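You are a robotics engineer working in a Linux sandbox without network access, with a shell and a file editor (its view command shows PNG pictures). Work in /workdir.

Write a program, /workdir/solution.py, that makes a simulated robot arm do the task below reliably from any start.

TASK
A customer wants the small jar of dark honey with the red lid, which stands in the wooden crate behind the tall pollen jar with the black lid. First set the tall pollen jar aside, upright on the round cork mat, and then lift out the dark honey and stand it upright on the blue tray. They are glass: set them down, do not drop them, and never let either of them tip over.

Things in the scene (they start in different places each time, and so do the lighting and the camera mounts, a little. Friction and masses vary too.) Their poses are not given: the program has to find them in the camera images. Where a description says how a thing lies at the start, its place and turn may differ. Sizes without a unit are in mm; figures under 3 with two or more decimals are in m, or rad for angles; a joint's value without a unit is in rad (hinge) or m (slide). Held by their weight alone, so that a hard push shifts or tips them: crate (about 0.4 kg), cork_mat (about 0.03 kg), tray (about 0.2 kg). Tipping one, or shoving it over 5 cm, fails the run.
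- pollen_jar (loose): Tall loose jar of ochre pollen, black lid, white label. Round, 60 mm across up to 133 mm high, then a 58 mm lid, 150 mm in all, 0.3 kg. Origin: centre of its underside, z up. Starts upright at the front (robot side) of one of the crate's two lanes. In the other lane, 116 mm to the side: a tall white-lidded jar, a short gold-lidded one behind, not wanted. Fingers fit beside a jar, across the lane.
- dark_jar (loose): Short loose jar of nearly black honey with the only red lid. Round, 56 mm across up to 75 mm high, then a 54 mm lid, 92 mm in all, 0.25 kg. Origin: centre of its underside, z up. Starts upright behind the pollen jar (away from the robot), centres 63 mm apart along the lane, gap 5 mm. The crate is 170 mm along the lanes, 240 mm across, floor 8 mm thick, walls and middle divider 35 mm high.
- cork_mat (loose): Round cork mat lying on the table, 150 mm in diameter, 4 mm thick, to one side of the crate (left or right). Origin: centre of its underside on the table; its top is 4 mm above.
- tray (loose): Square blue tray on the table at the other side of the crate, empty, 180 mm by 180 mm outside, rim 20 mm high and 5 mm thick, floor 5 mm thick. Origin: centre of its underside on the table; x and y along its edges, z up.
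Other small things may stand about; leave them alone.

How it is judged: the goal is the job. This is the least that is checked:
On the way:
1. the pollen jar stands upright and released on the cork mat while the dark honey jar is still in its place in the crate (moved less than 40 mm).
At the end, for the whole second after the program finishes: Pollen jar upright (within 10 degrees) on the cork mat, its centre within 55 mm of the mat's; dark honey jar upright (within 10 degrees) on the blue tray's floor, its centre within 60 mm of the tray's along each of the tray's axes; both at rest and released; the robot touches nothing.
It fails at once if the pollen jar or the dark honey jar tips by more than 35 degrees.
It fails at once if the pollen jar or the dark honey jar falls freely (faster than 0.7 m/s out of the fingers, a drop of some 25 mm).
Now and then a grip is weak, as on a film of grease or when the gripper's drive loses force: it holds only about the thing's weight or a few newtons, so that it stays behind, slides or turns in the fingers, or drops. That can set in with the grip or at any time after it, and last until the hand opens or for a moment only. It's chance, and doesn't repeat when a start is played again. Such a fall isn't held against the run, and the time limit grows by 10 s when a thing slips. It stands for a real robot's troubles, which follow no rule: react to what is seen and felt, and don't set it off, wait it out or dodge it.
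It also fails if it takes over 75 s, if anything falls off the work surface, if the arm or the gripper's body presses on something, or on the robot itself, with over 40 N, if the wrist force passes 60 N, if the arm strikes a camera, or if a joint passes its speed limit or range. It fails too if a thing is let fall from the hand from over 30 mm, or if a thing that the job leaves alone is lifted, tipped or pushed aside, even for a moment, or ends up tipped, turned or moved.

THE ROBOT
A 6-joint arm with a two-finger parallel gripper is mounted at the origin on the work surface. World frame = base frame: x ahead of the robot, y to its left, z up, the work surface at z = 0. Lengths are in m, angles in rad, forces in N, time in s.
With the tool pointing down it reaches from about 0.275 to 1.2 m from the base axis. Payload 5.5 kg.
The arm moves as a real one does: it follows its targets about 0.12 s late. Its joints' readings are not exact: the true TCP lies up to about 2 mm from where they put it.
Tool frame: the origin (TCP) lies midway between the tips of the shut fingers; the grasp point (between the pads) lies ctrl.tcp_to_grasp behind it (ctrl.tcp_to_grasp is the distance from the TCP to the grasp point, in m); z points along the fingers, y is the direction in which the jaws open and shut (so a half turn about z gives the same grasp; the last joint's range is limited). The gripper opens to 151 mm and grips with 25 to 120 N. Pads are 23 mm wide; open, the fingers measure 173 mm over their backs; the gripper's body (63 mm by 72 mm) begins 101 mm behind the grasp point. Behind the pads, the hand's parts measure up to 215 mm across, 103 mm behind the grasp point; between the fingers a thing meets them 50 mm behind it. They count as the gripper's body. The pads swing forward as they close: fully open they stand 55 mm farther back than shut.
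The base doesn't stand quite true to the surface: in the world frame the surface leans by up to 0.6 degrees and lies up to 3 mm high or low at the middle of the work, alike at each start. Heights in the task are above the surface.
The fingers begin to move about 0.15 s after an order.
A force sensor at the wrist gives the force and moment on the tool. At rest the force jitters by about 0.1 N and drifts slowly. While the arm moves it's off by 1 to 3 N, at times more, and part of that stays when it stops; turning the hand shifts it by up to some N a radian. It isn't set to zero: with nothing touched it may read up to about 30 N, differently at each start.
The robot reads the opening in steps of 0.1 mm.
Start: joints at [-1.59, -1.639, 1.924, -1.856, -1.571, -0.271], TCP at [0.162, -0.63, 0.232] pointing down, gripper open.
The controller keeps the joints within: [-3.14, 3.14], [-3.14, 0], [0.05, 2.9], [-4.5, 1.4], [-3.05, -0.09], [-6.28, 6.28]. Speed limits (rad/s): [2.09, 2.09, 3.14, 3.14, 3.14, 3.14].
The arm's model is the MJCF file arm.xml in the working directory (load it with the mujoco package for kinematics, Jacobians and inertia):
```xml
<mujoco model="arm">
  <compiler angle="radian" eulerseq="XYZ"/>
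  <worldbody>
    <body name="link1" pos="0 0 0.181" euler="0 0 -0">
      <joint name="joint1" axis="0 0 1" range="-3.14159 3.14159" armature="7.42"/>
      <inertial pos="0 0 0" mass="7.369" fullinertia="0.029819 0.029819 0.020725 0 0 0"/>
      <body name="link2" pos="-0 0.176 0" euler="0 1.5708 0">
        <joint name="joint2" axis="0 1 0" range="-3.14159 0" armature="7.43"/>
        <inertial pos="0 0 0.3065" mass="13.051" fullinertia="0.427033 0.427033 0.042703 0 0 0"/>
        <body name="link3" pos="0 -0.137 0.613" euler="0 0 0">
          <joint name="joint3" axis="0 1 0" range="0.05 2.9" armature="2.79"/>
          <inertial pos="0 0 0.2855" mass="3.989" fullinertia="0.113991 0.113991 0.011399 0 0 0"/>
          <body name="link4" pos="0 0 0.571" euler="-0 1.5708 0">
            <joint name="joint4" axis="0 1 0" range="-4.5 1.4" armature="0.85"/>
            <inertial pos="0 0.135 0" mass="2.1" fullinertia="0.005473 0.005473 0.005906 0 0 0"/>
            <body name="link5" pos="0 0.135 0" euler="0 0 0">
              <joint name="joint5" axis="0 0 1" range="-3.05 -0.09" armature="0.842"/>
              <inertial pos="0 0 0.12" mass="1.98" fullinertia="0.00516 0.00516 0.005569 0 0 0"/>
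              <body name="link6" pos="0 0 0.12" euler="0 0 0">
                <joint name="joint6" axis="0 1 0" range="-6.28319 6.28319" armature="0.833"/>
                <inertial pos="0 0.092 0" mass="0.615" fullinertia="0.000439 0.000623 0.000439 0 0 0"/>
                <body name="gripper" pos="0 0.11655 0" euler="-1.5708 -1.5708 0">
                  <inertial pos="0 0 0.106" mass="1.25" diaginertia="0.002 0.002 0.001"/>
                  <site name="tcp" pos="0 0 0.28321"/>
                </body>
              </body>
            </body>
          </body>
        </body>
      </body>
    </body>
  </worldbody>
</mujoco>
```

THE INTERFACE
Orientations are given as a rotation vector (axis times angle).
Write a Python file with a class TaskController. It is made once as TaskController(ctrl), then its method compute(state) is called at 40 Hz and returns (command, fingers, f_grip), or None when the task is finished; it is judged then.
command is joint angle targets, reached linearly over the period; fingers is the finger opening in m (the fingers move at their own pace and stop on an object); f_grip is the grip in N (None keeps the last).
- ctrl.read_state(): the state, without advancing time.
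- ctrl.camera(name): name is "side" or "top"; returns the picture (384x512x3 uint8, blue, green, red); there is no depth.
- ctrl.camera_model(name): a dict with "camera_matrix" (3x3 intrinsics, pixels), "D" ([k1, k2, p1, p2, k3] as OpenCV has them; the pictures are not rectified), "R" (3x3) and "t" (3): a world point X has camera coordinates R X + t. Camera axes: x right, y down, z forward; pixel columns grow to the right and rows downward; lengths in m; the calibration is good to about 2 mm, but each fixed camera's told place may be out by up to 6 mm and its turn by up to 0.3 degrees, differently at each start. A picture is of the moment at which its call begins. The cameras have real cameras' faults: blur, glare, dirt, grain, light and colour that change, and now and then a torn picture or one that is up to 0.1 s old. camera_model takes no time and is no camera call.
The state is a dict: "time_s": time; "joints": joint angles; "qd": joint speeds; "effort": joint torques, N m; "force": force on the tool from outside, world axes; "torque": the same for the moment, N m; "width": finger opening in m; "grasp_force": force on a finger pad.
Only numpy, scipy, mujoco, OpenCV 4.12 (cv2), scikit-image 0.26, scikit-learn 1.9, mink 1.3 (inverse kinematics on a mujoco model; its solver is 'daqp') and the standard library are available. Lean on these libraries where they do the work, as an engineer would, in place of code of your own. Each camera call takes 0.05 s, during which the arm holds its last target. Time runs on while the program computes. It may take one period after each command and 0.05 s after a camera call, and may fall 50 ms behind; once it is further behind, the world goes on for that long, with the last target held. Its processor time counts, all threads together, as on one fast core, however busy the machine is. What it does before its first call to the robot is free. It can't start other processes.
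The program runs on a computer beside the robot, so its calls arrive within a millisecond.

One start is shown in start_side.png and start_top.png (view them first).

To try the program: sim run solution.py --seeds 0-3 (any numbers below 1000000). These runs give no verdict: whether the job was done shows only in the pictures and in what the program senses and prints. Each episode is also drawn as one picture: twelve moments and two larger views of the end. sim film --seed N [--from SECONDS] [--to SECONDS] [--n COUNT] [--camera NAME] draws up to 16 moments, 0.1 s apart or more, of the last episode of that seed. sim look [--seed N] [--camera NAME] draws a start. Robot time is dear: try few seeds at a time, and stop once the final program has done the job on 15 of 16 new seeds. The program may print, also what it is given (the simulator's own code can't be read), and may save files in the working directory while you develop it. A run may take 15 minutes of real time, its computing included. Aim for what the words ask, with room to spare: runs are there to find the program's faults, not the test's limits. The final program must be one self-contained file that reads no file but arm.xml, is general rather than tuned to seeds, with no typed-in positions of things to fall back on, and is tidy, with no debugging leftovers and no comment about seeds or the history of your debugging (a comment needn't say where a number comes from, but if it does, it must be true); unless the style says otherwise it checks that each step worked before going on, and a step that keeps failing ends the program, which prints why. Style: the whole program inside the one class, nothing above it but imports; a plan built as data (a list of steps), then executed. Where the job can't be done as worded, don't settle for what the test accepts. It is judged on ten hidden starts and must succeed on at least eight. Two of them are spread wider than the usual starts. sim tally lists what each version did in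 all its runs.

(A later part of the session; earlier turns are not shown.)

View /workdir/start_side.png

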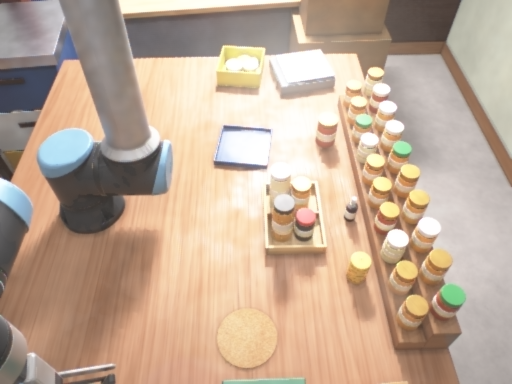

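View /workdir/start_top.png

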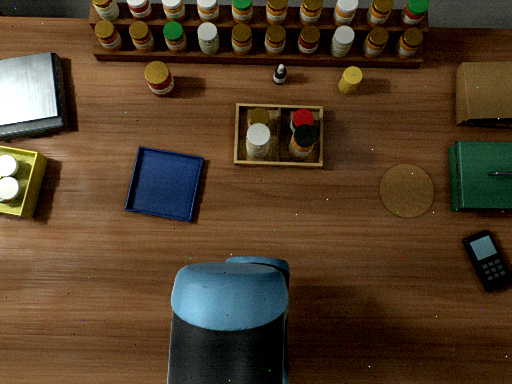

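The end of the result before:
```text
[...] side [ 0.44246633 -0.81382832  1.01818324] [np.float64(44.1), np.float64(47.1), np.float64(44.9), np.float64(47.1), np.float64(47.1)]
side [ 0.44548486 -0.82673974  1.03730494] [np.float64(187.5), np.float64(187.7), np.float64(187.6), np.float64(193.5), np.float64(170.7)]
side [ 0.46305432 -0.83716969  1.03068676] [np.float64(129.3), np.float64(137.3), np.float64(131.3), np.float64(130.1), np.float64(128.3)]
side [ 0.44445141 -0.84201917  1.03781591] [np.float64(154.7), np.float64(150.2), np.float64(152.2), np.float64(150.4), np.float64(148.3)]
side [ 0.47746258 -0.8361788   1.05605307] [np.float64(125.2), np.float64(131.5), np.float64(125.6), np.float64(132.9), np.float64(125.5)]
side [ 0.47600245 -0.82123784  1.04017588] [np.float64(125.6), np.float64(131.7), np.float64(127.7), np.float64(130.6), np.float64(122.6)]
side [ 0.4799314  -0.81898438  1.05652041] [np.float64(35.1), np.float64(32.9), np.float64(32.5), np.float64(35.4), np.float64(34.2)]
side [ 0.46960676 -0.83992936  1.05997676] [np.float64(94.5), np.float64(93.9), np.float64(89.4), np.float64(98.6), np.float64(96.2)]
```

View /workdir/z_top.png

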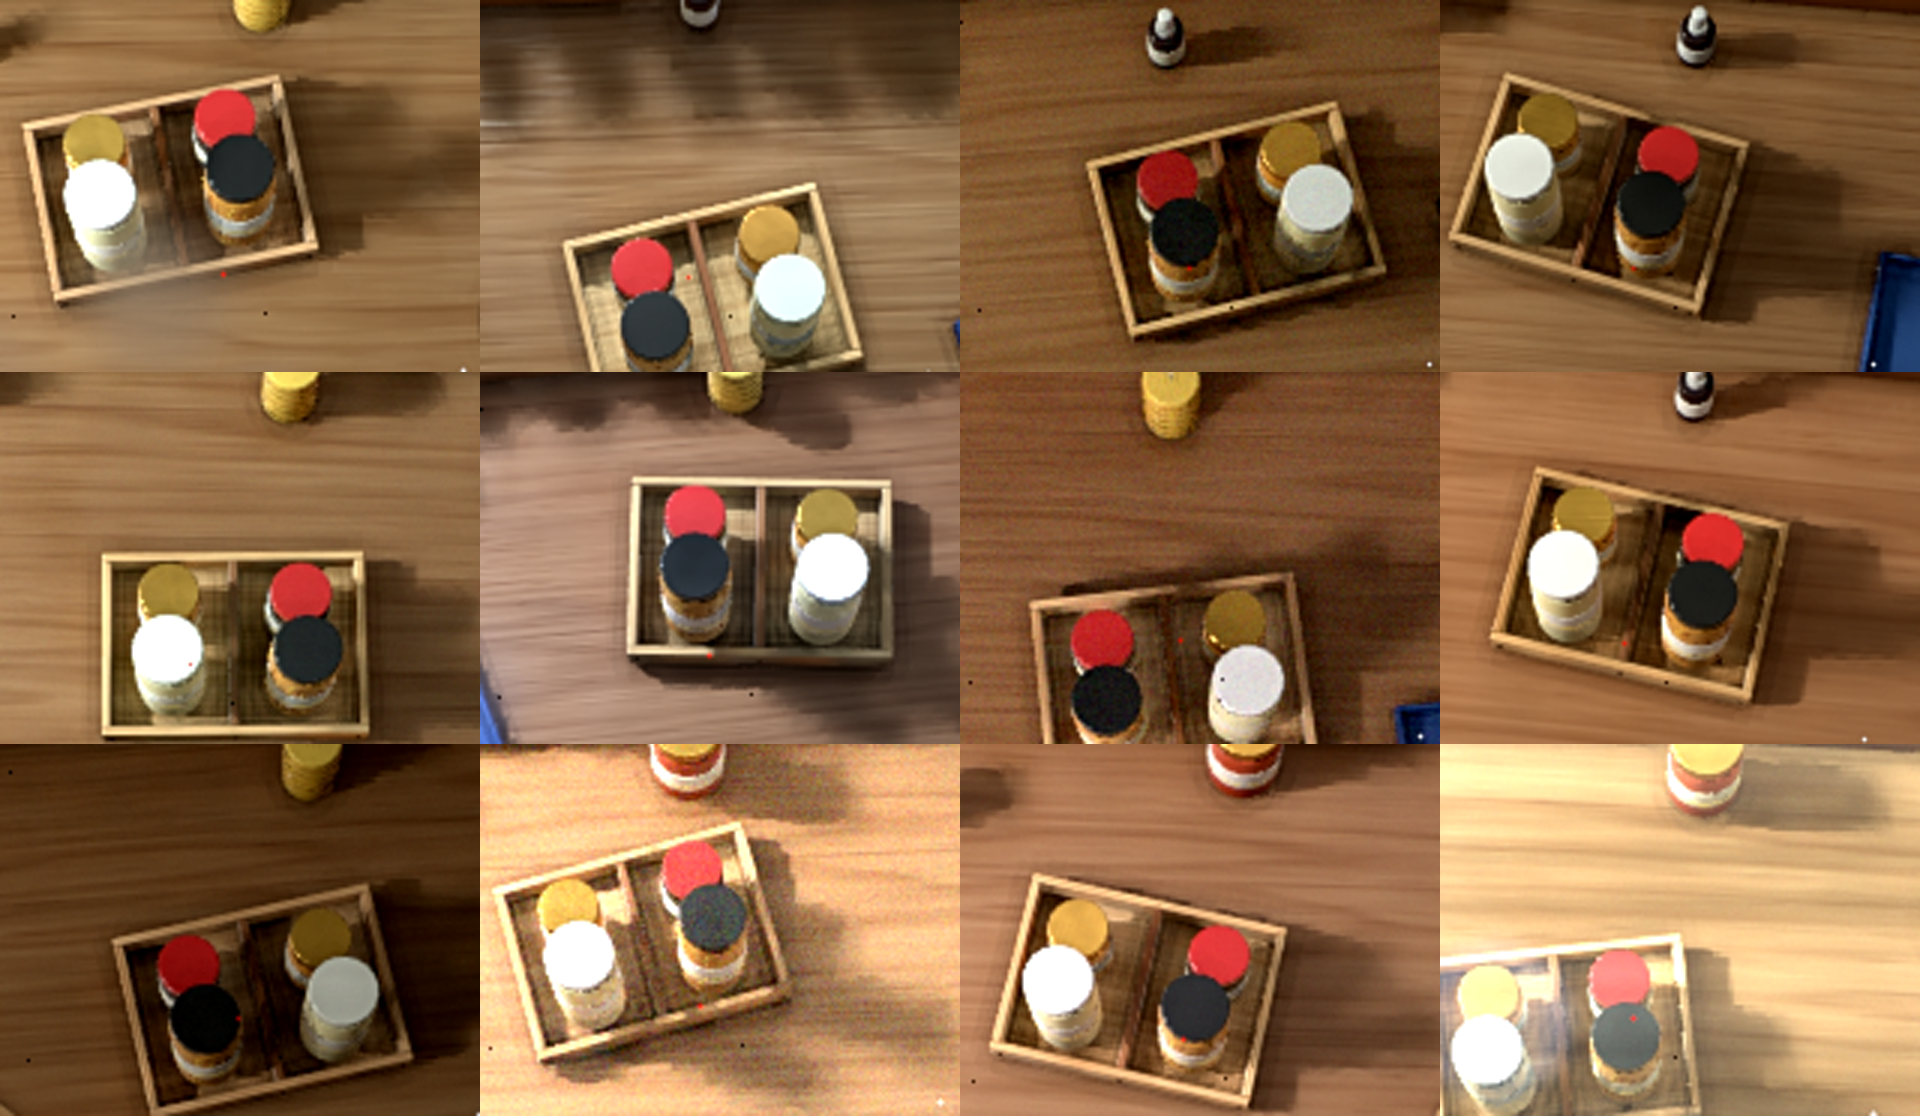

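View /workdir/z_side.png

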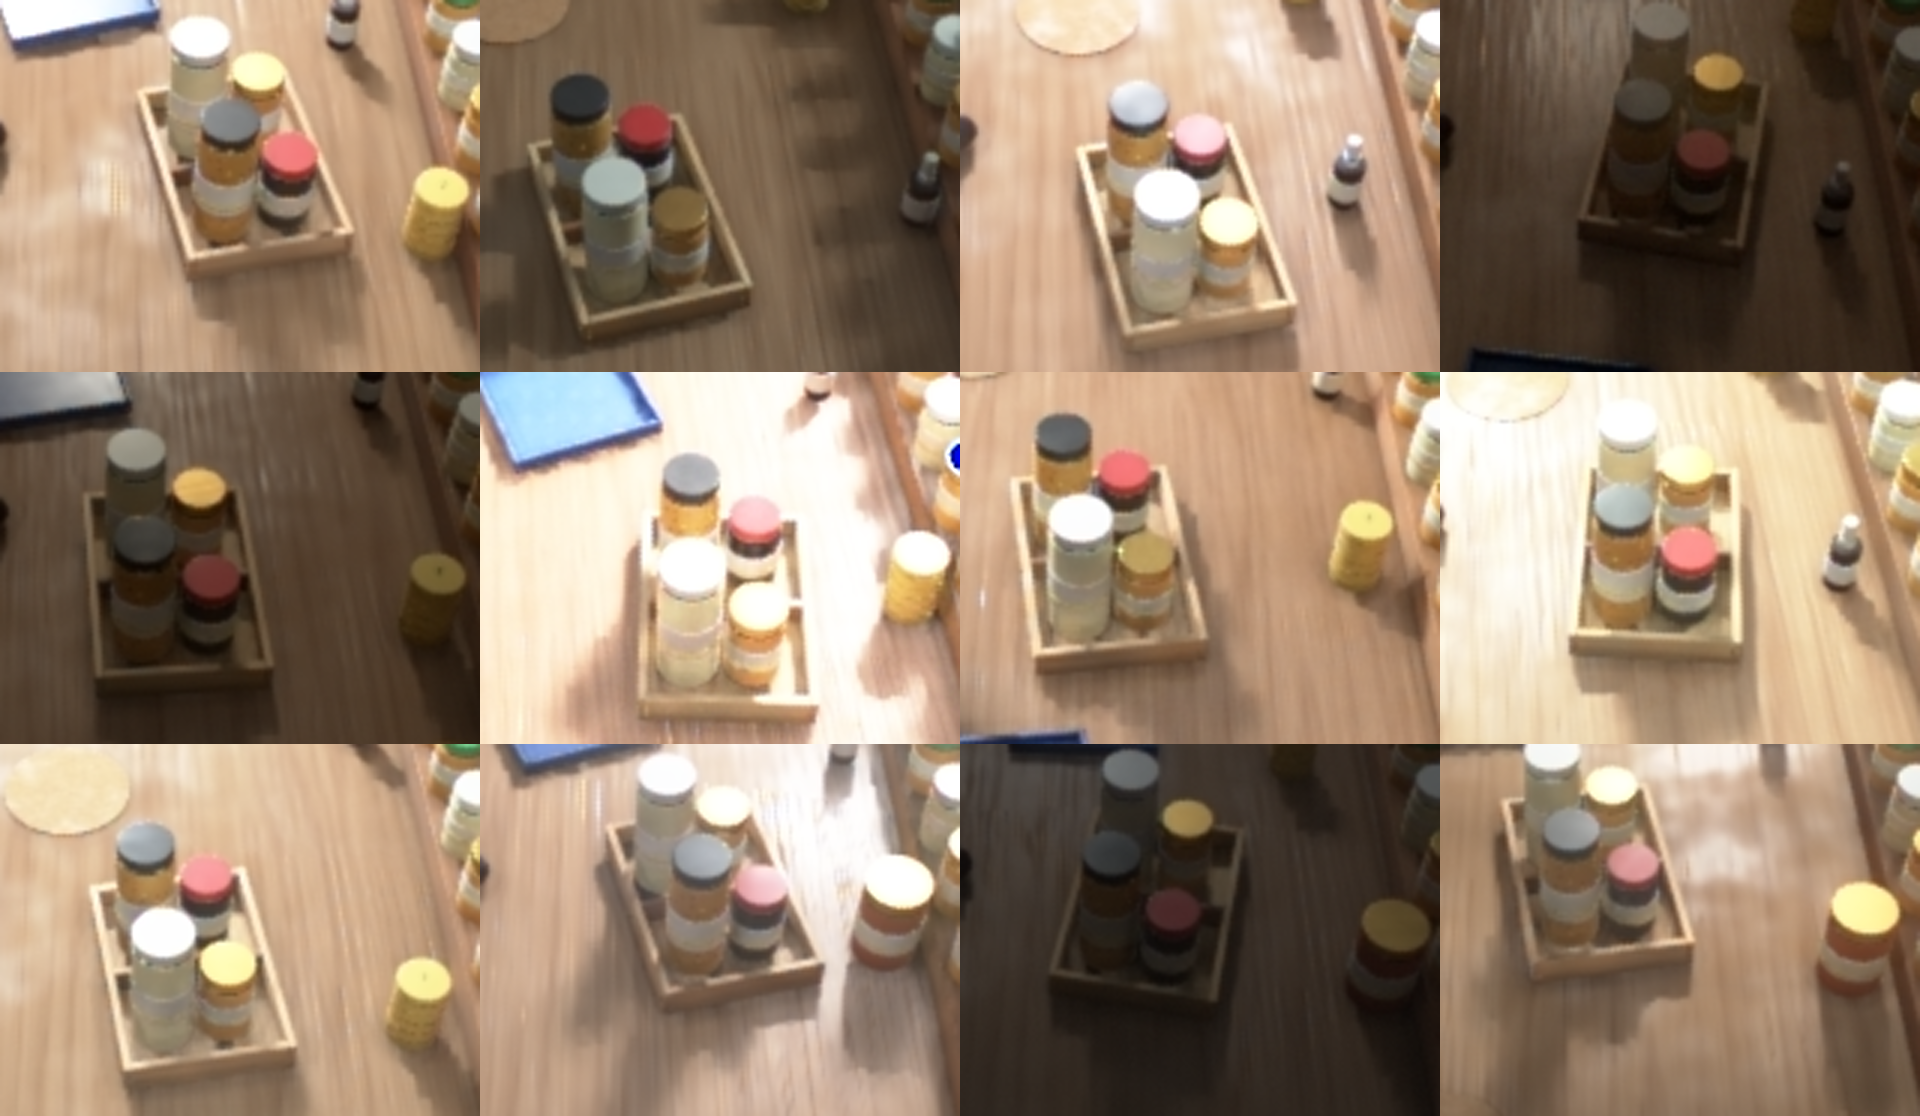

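```bash
cd /workdir; cat > per.py <<'E'
import pickle,cv2,numpy as np,sys,time
from scipy import ndimage
X0,Y0,RES,NX,NY=0.22,-0.66,0.002,370,660
def project(m,P):
    c=P@m['R'].T+m['t']; p=c@m['camera_matrix'].T
    return p[...,:2]/p[...,2:]
def grid(z):
    x,y=np.meshgrid(X0+RES*np.arange(NX),Y0+RES*np.arange(NY),indexing='ij')
    return np.dstack([x,y,np.full_like(x,z)])
def rect(im,m,z):
    uv=project(m,grid(z)).astype(np.float32)
    return cv2.remap(im,uv,None,cv2.INTER_LINEAR,borderMode=cv2.BORDER_REPLICATE)
def prep(fr):
    im=np.median(fr,0).astype(np.float32)
    med=cv2.medianBlur(im,3)
    im=np.where(np.abs(im-med).max(2,keepdims=True)>70,med,im)
    L=np.log(im+0.08*im.mean()+2)
    b,g,r=cv2.split(L)
    return np.dstack([(b+g+r)/3,2*(r-g),2*(g-b)])
def field(F,soft):
    F=cv2.GaussianBlur(F,(0,0),1.0)
    gx=cv2.Sobel(F,-1,0,1)/8; gy=cv2.Sobel(F,-1,1,0)/8
    a=(gx*gx).sum(2);b=(gy*gy).sum(2);c=(gx*gy).sum(2)
    n=a+b+soft**2
    return (a-b)/n,2*c/n
def ring(f,r):
    k=int(r/RES)+3
    x,y=np.mgrid[-k:k+1,-k:k+1].astype(np.float32)
    w=np.exp(-.5*((np.hypot(x,y)-r/RES)/.7)**2);w/=w.sum()
    t=2*np.arctan2(y,x)
    return cv2.filter2D(f[0],-1,w*np.cos(t))+cv2.filter2D(f[1],-1,w*np.sin(t))
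def disc(a,r):
    k=int(r/RES)+1
    x,y=np.mgrid[-k:k+1,-k:k+1]
    w=(np.hypot(x,y)<=r/RES).astype(np.float32)
    return cv2.filter2D(a,-1,w/w.sum())
def peak(s):
    i,j=np.unravel_index(s.argmax(),s.shape)
    t=s.copy();t[max(i-12,0):i+13,max(j-12,0):j+13]=-9
    return np.array([X0+RES*i,Y0+RES*j]),s.max(),t.max()
if __name__=='__main__':
  np.set_printoptions(precision=3,suppress=True)
  for i in range(12):
    d=pickle.load(open(f'data/g{i}.pkl','rb'))
    for c in ('top','side'):
        F=prep(d[c]);m=d[c+'_m']
        mat=peak(ring(field(rect(F,m,.004),.02),.075))
        R=rect(F,m,.1)
        red=disc(R[...,1]-np.maximum(R[...,2],0),.022)
        r=peak(red*np.maximum(ring(field(R,.05),.027),0))
        B=rect(F,m,.158)
        chroma=disc(np.hypot(B[...,1],B[...,2]),.022)
        lum=disc(B[...,0],.022)-disc(B[...,0],.15)
        b=peak(ring(field(B,.05),.029)*np.exp(-chroma)*(1/(1+np.exp(3*lum))))
        print(i,c,'mat',mat[0],np.round(mat[1:],2),'red',r[0],np.round(r[1:],2),'black',b[0],np.round(b[1:],2))
E
python per.py
```

```text
0 top mat [ 0.482 -0.29 ] [0.83 0.55] red [0.654 0.012] [1.71 0.26] black [0.588 0.002] [0.57 0.27]
0 side mat [ 0.476 -0.292] [0.6  0.44] red [0.644 0.004] [0.87 0.29] black [0.582 0.002] [0.34 0.34]
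1 top mat [0.376 0.38 ] [0.86 0.45] red [0.52  0.072] [1.92 0.15] black [0.454 0.06 ] [0.59 0.18]
1 side mat [0.38  0.368] [0.81 0.44] red [0.526 0.052] [1.45 0.27] black [0.462 0.044] [0.61 0.22]
2 top mat [0.486 0.324] [0.76 0.46] red [0.602 0.032] [2.09 0.35] black [0.534 0.022] [0.41 0.27]
2 side mat [0.484 0.33 ] [0.46 0.45] red [0.6  0.02] [0.21 0.18] black [ 0.35  -0.008] [0.25 0.25]
3 top mat [0.522 0.43 ] [0.69 0.54] red [0.618 0.014] [2.07 0.36] black [0.552 0.028] [0.55 0.35]
3 side mat [0.518 0.43 ] [0.8  0.44] red [0.618 0.016] [0.65 0.25] black [ 0.312 -0.01 ] [0.23 0.19]
4 top mat [ 0.466 -0.338] [0.63 0.44] red [ 0.562 -0.05 ] [2.08 0.24] black [ 0.496 -0.054] [0.57 0.3 ]
4 side mat [ 0.468 -0.332] [0.62 0.49] red [ 0.562 -0.052] [0.89 0.34] black [ 0.498 -0.052] [0.3  0.26]
5 top mat [ 0.516 -0.422] [0.91 0.51] red [0.634 0.02 ] [1.6  0.26] black [0.566 0.026] [0.51 0.17]
5 side mat [ 0.518 -0.422] [0.86 0.48] red [ 0.624 -0.002] [0.28 0.18] black [0.568 0.026] [0.3  0.24]
6 top mat [0.336 0.402] [0.67 0.42] red [0.518 0.084] [2.7 0.4] black [0.454 0.074] [0.54 0.24]
6 side mat [0.344 0.412] [0.64 0.46] red [0.522 0.082] [0.96 0.27] black [0.46  0.078] [0.57 0.22]
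7 top mat [0.436 0.35 ] [0.77 0.52] red [ 0.608 -0.024] [1.96 0.49] black [ 0.54  -0.016] [0.63 0.28]
7 side mat [0.58  0.026] [0.48 0.46] red [ 0.602 -0.026] [0.64 0.15] black [ 0.538 -0.01 ] [0.31 0.3 ]
8 top mat [0.416 0.28 ] [0.87 0.53] red [0.566 0.048] [3.3  0.94] black [0.5   0.038] [0.51 0.3 ]
8 side mat [0.414 0.274] [0.58 0.45] red [0.564 0.034] [0.55 0.14] black [0.5   0.034] [0.33 0.21]
9 top mat [ 0.438 -0.296] [0.7  0.43] red [0.648 0.026] [1.04 0.13] black [0.584 0.01 ] [0.49 0.19]
9 side mat [ 0.428 -0.296] [0.75 0.42] red [0.632 0.028] [0.22 0.14] black [ 0.314 -0.002] [0.36 0.28]
10 top mat [ 0.412 -0.282] [0.89 0.51] red [ 0.57  -0.014] [2.21 0.45] black [0.508 0.008] [0.64 0.41]
10 side mat [ 0.412 -0.274] [0.78 0.44] red [ 0.568 -0.002] [0.86 0.3 ] black [0.344 0.   ] [0.31 0.25]
11 top mat [ 0.354 -0.232] [0.6  0.53] red [0.542 0.056] [0.76 0.05] black [0.478 0.044] [0.5  0.21]
11 side mat [0.374 0.45 ] [0.44 0.44] red [0.548 0.058] [0.46 0.12] black [0.486 0.05 ] [0.29 0.2 ]
```

```bash
cd /workdir; cat > solution.py <<'E'
import cv2
import mink
import mujoco
import numpy as np
from scipy import ndimage, optimize
from scipy.spatial.transform import Rotation


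class TaskController:
    DT = 0.025
    CAMERAS = ("top", "side")
    MAP_ORIGIN, MAP_SHAPE, MAP_STEP = np.array([0.2, -0.66]), (380, 660), 0.002
    JARS = {
        "pollen jar": dict(radius=0.030, lid=0.029, height=0.150, mass=0.30),
        "dark honey": dict(radius=0.028, lid=0.027, height=0.092, mass=0.25),
    }
    LID_HEIGHT = 0.017
    CRATE_HALF, CRATE_FLOOR, CRATE_WALL = np.array([0.085, 0.120]), 0.008, 0.035
    LANE_PITCH, JAR_PITCH = 0.116, 0.063
    MAT_RADIUS, MAT_TOP = 0.075, 0.004
    TRAY_HALF, TRAY_FLOOR, TRAY_RIM = 0.090, 0.005, 0.020

    class StepFailed(Exception):
        pass

    def __init__(self, ctrl):
        self.ctrl = ctrl
        self.models = {name: ctrl.camera_model(name) for name in self.CAMERAS}

    # ---- pictures

    def photograph(self, count=5):
        self.views = {}
        for name in self.CAMERAS:
            image = np.median([self.ctrl.camera(name) for _ in range(count)], axis=0).astype(np.float32)
            smooth = cv2.medianBlur(image, 3)
            image = np.where(np.abs(image - smooth).max(axis=2, keepdims=True) > 70, smooth, image)
            blue, green, red = cv2.split(np.log(image + 0.08 * image.mean() + 2))
            self.views[name] = np.dstack([(blue + green + red) / 3, 2 * (red - green), 2 * (green - blue)])

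    def project(self, camera, points):
        model = self.models[camera]
        pixels = (points @ model["R"].T + model["t"]) @ model["camera_matrix"].T
        return (pixels[..., :2] / pixels[..., 2:]).astype(np.float32)

    def sample(self, camera, xy, z):
        points = np.concatenate([xy, np.broadcast_to(z, xy.shape[:-1])[..., None]], axis=-1)
        return cv2.remap(self.views[camera], self.project(camera, points), None,
                         cv2.INTER_LINEAR, borderMode=cv2.BORDER_REPLICATE)

    def map_points(self):
        return self.MAP_ORIGIN + self.MAP_STEP * np.indices(self.MAP_SHAPE).transpose(1, 2, 0)

    def plan_view(self, camera, z):
        return self.sample(camera, self.map_points(), z)

    def disc_mean(self, image, radius):
        size = 2 * round(radius / self.MAP_STEP) + 1
        kernel = cv2.getStructuringElement(cv2.MORPH_ELLIPSE, (size, size)).astype(np.float32)
        return cv2.filter2D(image, -1, kernel / kernel.sum())

    def ring_score(self, view, radius, contrast):
        view = cv2.GaussianBlur(view, (0, 0), 1.0)
        gx, gy = cv2.Sobel(view, -1, 0, 1) / 8, cv2.Sobel(view, -1, 1, 0) / 8
        xx, yy, xy = (gx * gx).sum(axis=2), (gy * gy).sum(axis=2), (gx * gy).sum(axis=2)
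        total = xx + yy + contrast ** 2
        reach = int(radius / self.MAP_STEP) + 3
        x, y = np.mgrid[-reach:reach + 1, -reach:reach + 1].astype(np.float32)
        ring = np.exp(-(np.hypot(x, y) - radius / self.MAP_STEP) ** 2)
        ring /= ring.sum()
        angle = 2 * np.arctan2(y, x)
        score = (cv2.filter2D((xx - yy) / total, -1, ring * np.cos(angle))
                 + cv2.filter2D(2 * xy / total, -1, ring * np.sin(angle)))
        return np.maximum(score, 0)

    def peak(self, score):
        cell = np.unravel_index(score.argmax(), score.shape)
        return self.MAP_ORIGIN + self.MAP_STEP * np.array(cell), float(score[cell])

    def distance_map(self, point):
        return np.linalg.norm(self.map_points() - point, axis=2)

    def edge_support(self, camera, points, normals, z, contrast=0.25):
        gap = 0.002 * normals
        step = np.linalg.norm(self.sample(camera, points + gap, z) - self.sample(camera, points - gap, z), axis=2)
        return step / (step + contrast)

    @staticmethod
    def axes(yaw):
        return np.array([[np.cos(yaw), np.sin(yaw)], [-np.sin(yaw), np.cos(yaw)]])

    @staticmethod
    def offsets(reach, step):
        ticks = np.arange(-reach, reach + step / 2, step)
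        return np.stack(np.meshgrid(ticks, ticks), axis=-1).reshape(-1, 2)

    def lid_outline(self, camera, jar, near, top):
        model = self.models[camera]
        towards = (-model["R"].T @ model["t"])[:2] - near
        angles = np.linspace(0, 2 * np.pi, 48, endpoint=False)
        normals = np.column_stack([np.cos(angles), np.sin(angles)])
        z = np.where(normals @ towards > 0, top - self.LID_HEIGHT, top)
        return jar["lid"] * normals, normals, z

    def fit_outline(self, camera, outline, near, reach):
        points, normals, z = outline
        for span, step in ((reach, 0.001), (0.001, 0.00025)):
            centres = near + self.offsets(span, step)
            support = self.edge_support(camera, centres[:, None] + points, normals, z).mean(axis=1)
            near = centres[support.argmax()]
        return near, float(support.max())
E
cat > t1.py <<'E'
import pickle,cv2,numpy as np,time
from solution import TaskController as T
class C:
    tcp_to_grasp=.018
    def __init__(s,d): s.d=d;s.i=0
    def camera(s,n): s.i+=1; return s.d[n][s.i%len(s.d[n])]
    def camera_model(s,n): return s.d[n+'_m']
    def read_state(s): return s.d['state']
np.set_printoptions(precision=1,suppress=True)
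def rectangle(half,yaw,z):
    t=np.linspace(-.9,.9,24);P=[];N=[]
    for s in (-1,1):
        P+=[np.c_[np.full(24,s*half[0]),t*half[1]],np.c_[t*half[0],np.full(24,s*half[1])]]
        N+=[np.tile([s,0],(24,1)),np.tile([0,s],(24,1))]
    A=T.axes(yaw);return np.vstack(P)@A,np.vstack(N)@A,z
if __name__=='__main__':
 for i in range(12):
    d=pickle.load(open(f'data/g{i}.pkl','rb'));s=T(C(d));s.photograph()
    P,D=s.JARS.values()
    R=s.plan_view('top',.1)
    r,_=s.peak(s.disc_mean(R[...,1]-np.maximum(R[...,2],0),.022)*s.ring_score(R,.027,.05))
    B=s.plan_view('top',.158)
    b,_=s.peak(s.ring_score(B,.029,.05)*(abs(s.distance_map(r)-.063)<.012))
    r,rs=s.fit_outline('top',s.lid_outline('top',D,r,.1),r,.005)
    b,bs=s.fit_outline('top',s.lid_outline('top',P,b,.158),b,.005)
    r2,rs2=s.fit_outline('side',s.lid_outline('side',D,r,.1),r,.02)
    b2,bs2=s.fit_outline('side',s.lid_outline('side',P,b,.158),b,.02)
    yaw=np.arctan2(*(r-b)[::-1]);res=[]
    for side in (-1,1):
      best=max([(*s.fit_outline('top',rectangle(s.CRATE_HALF,y,.035),(r+b)/2+side*.058*s.axes(yaw)[1],.012)[::-1],y) for y in yaw+np.radians(np.arange(-4,4.1,1))],key=lambda t:t[0]);res.append(best)
    q=max(res,key=lambda t:t[0]);A=s.axes(q[2])
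    print(i,'dist %.1f yaw %.1f'%(np.linalg.norm(r-b)*1e3,np.degrees(yaw)),'side-top',(r2-r)*1e3,(b2-b)*1e3,'%.2f %.2f %.2f %.2f'%(rs,bs,rs2,bs2),'crate %.2f %.2f dy %.1f'%(res[0][0],res[1][0],np.degrees(q[2]-yaw)),A@(b-q[1])*1e3,A@(r-q[1])*1e3,q[1]*1e3)
E
python t1.py
```

```text
0 dist 65.0 yaw 10.0 side-top [-10.2  -1. ] [-8.   3.3] 0.71 0.78 0.56 0.50 crate 0.43 0.74 dy 0.0 [-33.1 -58.7] [ 31.9 -58.7] [613.   65.5]
1 dist 68.1 yaw 10.4 side-top [  0.2 -18. ] [  5.  -16.2] 0.80 0.79 0.63 0.53 crate 0.74 0.43 dy 1.0 [-37.1  56.1] [31.  54.9] [504.9  13.6]
2 dist 64.4 yaw 10.7 side-top [-2.   3.8] [-3.   7.5] 0.85 0.84 0.48 0.47 crate 0.84 0.59 dy -1.0 [-26.8  54.6] [37.5 55.7] [572.9 -28.5]
3 dist 64.2 yaw -9.6 side-top [-1.   0.8] [0.5 1.8] 0.75 0.81 0.60 0.46 crate 0.54 0.75 dy -3.0 [-32.8 -57.4] [ 31.2 -54. ] [600.1  76.3]
4 dist 65.5 yaw 2.2 side-top [-3.  0.] [ 0.5 -0.2] 0.79 0.79 0.64 0.56 crate 0.49 0.79 dy -1.0 [-26.  -58.2] [ 39.5 -57. ] [524.    5.7]
5 dist 65.9 yaw -4.1 side-top [-2.5  1.3] [-1.5  3. ] 0.69 0.75 0.46 0.43 crate 0.71 0.40 dy -2.0 [-29.5  57.4] [36.4 59.7] [591.9 -34.2]
6 dist 62.5 yaw 6.9 side-top [6.  3.3] [5.8 2.5] 0.84 0.80 0.56 0.52 crate 0.76 0.53 dy 1.0 [-34.6  58.1] [27.9 57. ] [497.   23.4]
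7 dist 68.8 yaw -5.6 side-top [-7.   5.8] [-3.5  6.3] 0.74 0.79 0.54 0.48 crate 0.45 0.71 dy -2.0 [-27.3 -57.7] [ 41.5 -55.3] [577.7  37.8]
8 dist 65.1 yaw 10.4 side-top [-4.5 -7.2] [-2.5 -3. ] 0.85 0.86 0.49 0.45 crate 0.87 0.58 dy -2.0 [-33.8  57. ] [31.3 59.2] [545.  -12.7]
9 dist 64.5 yaw 14.4 side-top [-13.8  16.3] [-8.8 18. ] 0.73 0.73 0.40 0.44 crate 0.52 0.71 dy -1.0 [-27.8 -59.4] [ 36.7 -58.2] [599.4  74.9]
10 dist 65.5 yaw -18.9 side-top [-3.8 12.5] [-3.2 11.8] 0.78 0.79 0.59 0.50 crate 0.41 0.60 dy 4.0 [-24.4 -56.2] [ 41.  -60.7] [548.8  56.2]
11 dist 67.0 yaw 8.8 side-top [4.2 4.5] [6.5 6.5] 0.66 0.64 0.48 0.44 crate 0.32 0.64 dy 0.0 [-33.8 -58.2] [ 33.2 -58.2] [503.5 108.4]
```

```bash
cd /workdir; cat > t2.py <<'E'
from t1 import *
ims=[]
for i in (0,1,7,8,9,10):
    d=pickle.load(open(f'data/g{i}.pkl','rb'));s=T(C(d));s.photograph()
    P,D=s.JARS.values()
    R=s.plan_view('top',.1)
    r,_=s.peak(s.disc_mean(R[...,1]-np.maximum(R[...,2],0),.022)*s.ring_score(R,.027,.05))
    B=s.plan_view('top',.158)
    b,_=s.peak(s.ring_score(B,.029,.05)*(abs(s.distance_map(r)-.063)<.012))
    col=[]
    for c in ('top','side'):
        im=np.median(d[c],0); u,v=s.project(c,np.r_[(r+b)/2,.12]).astype(int)
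        im=im[v-28:v+28,u-24:u+24]; im=(255*(im/im.max())**.7).astype(np.uint8); im=cv2.resize(im,None,fx=7,fy=7,interpolation=cv2.INTER_CUBIC)
        for J,p,z in ((D,r,.1),(P,b,.158)):
            o=s.lid_outline(c,J,p,z);q,_=s.fit_outline(c,o,p,.02)
            for x in s.project(c,np.c_[q+o[0],o[2]]): cv2.circle(im,tuple(((x-[u-24,v-28]+.5)*7).astype(int)),1,(0,255,0),-1)
        col.append(im)
    ims.append(np.vstack(col))
cv2.imwrite('o.png',np.hstack(ims))
E
python t2.py
```

View /workdir/o.png

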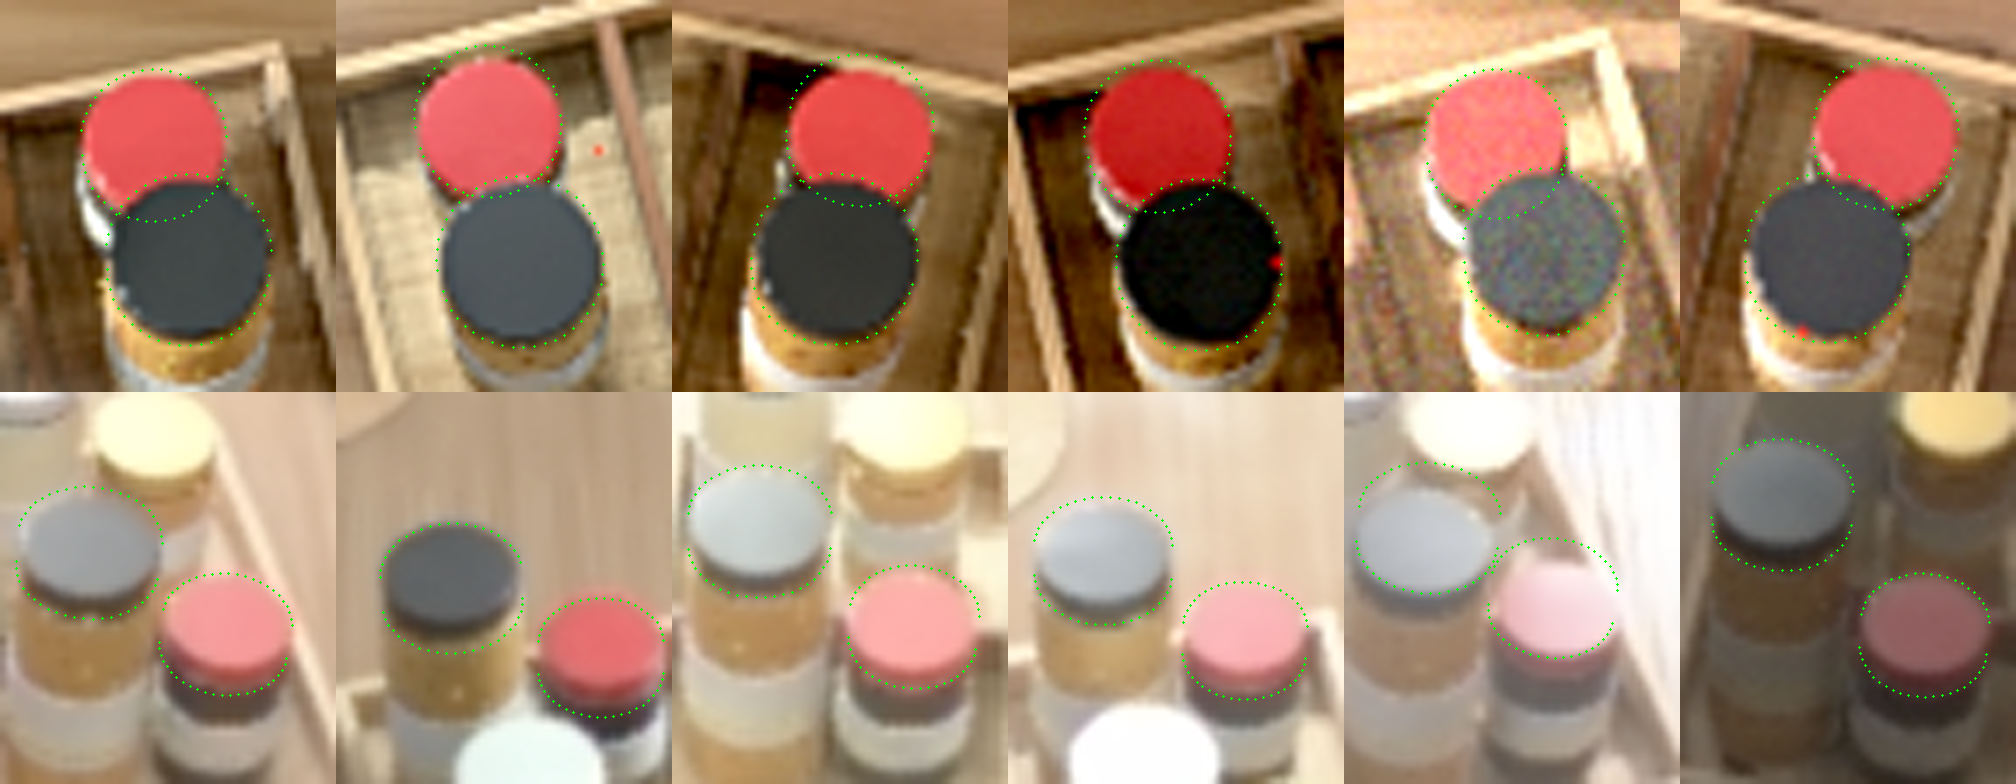

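```bash
cd /workdir; cat > t3.py <<'E'
from t1 import *
def fit_lid(s,c,rad,z,near,reach):
    a=np.linspace(0,2*np.pi,48,endpoint=False);n=np.c_[np.cos(a),np.sin(a)]
    for span,step in ((reach,.001),(.001,.00025)):
        ce=(near+s.offsets(span,step))[:,None]
        col=s.sample(c,ce+.5*rad*n[::4],z).mean(1,keepdims=True)
        di,do=[np.linalg.norm(s.sample(c,ce+(rad+g)*n,z)-col,axis=2) for g in (-.002,.002)]
        sc=((do-di)/(do+di+.2)).mean(1)
        near=ce[sc.argmax(),0]
    return near,sc.max()
ims=[]
for i in range(12):
    d=pickle.load(open(f'data/g{i}.pkl','rb'));s=T(C(d));s.photograph()
    R=s.plan_view('top',.1)
    r,_=s.peak(s.disc_mean(R[...,1]-np.maximum(R[...,2],0),.022)*s.ring_score(R,.027,.05))
    B=s.plan_view('top',.158)
    b,_=s.peak(s.ring_score(B,.029,.05)*(abs(s.distance_map(r)-.063)<.012))
    col=[];out=[];rr=[]
    for c in ('top','side'):
        im=np.median(d[c],0); u,v=s.project(c,np.r_[(r+b)/2,.12]).astype(int)
        im=im[v-28:v+28,u-24:u+24]; im=(255*(im/im.max())**.7).astype(np.uint8); im=cv2.resize(im,None,fx=7,fy=7,interpolation=cv2.INTER_CUBIC)
        for rad,p,z in ((.027,r,.1),(.029,b,.158)):
            rr.append(max((fit_lid(s,c,rad+e,z,p,.02)[1],e*1e3) for e in (-.003,-.002,-.001,0,.001))[1])
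            q,sc=fit_lid(s,c,rad-.0005,z,p,.022);out.append((q,sc))
            a=np.linspace(0,6.28,40)
            for x in s.project(c,np.c_[q+rad*np.c_[np.cos(a),np.sin(a)],a*0+z]): cv2.circle(im,tuple(((x-[u-24,v-28]+.5)*7).astype(int)),1,(0,255,0),-1)
        col.append(im)
    (r,_),(b,_),(r2,_),(b2,_)=out
    print(i,'dist %.1f %.1f yaw %.1f %.1f'%(np.linalg.norm(r-b)*1e3,np.linalg.norm(r2-b2)*1e3,np.degrees(np.arctan2(*(r-b)[::-1])),np.degrees(np.arctan2(*(r2-b2)[::-1]))),(r2-r)*1e3,(b2-b)*1e3,[round(float(o[1]),2) for o in out],rr)
    if i in (0,1,7,8,9,10): ims.append(np.vstack(col))
cv2.imwrite('o.png',np.hstack(ims))
E
python t3.py
```

View /workdir/o.png

```text
0 dist 64.4 60.1 yaw 9.6 11.0 [-8.  0.] [-3.5 -0.8] [0.53, 0.61, 0.3, 0.26] [-3.0, -2.0, -3.0, -3.0]
1 dist 64.8 60.3 yaw 10.2 2.9 [  3.8 -23.5] [  7.2 -15. ] [0.58, 0.6, 0.27, 0.26] [-2.0, -2.0, -3.0, -3.0]
2 dist 64.7 62.6 yaw 8.7 8.3 [-3.5  6. ] [-1.5  6.8] [0.45, 0.5, 0.27, 0.26] [-3.0, -1.0, -2.0, -3.0]
3 dist 63.4 64.1 yaw -11.1 -10.6 [2.2 1.8] [1.5 1.3] [0.52, 0.55, 0.35, 0.32] [-3.0, -2.0, -1.0, -1.0]
4 dist 63.1 63.3 yaw 2.7 2.0 [0.7 1. ] [0.5 1.8] [0.6, 0.59, 0.39, 0.36] [-2.0, -2.0, -1.0, -2.0]
5 dist 64.9 63.7 yaw -4.4 -4.1 [1.  3.8] [2.2 3.3] [0.54, 0.6, 0.21, 0.24] [-2.0, -2.0, -3.0, -3.0]
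6 dist 63.3 62.1 yaw 7.7 9.3 [5.2 7.3] [6.8 5.8] [0.59, 0.45, 0.27, 0.24] [-2.0, -1.0, -3.0, -3.0]
7 dist 63.9 65.3 yaw -6.1 -7.3 [-1.3  4.3] [-2.5  5.8] [0.58, 0.62, 0.31, 0.3] [-2.0, -2.0, -3.0, -1.0]
8 dist 63.4 62.2 yaw 9.5 8.3 [-2. -4.] [-1.  -2.5] [0.52, 0.58, 0.26, 0.23] [-2.0, -1.0, -3.0, -3.0]
9 dist 64.4 63.7 yaw 13.9 15.0 [-11.5   4.8] [-10.5   3.8] [0.47, 0.51, 0.23, 0.28] [-2.0, -2.0, -1.0, -2.0]
10 dist 63.9 64.7 yaw -18.7 -19.4 [-1.5 11.5] [-2.  12.5] [0.61, 0.59, 0.34, 0.31] [-2.0, -2.0, 0.0, -1.0]
11 dist 65.1 64.0 yaw 9.1 7.4 [7.3 4.8] [8.  6.8] [0.49, 0.54, 0.33, 0.31] [-1.0, -1.0, -2.0, -1.0]
```

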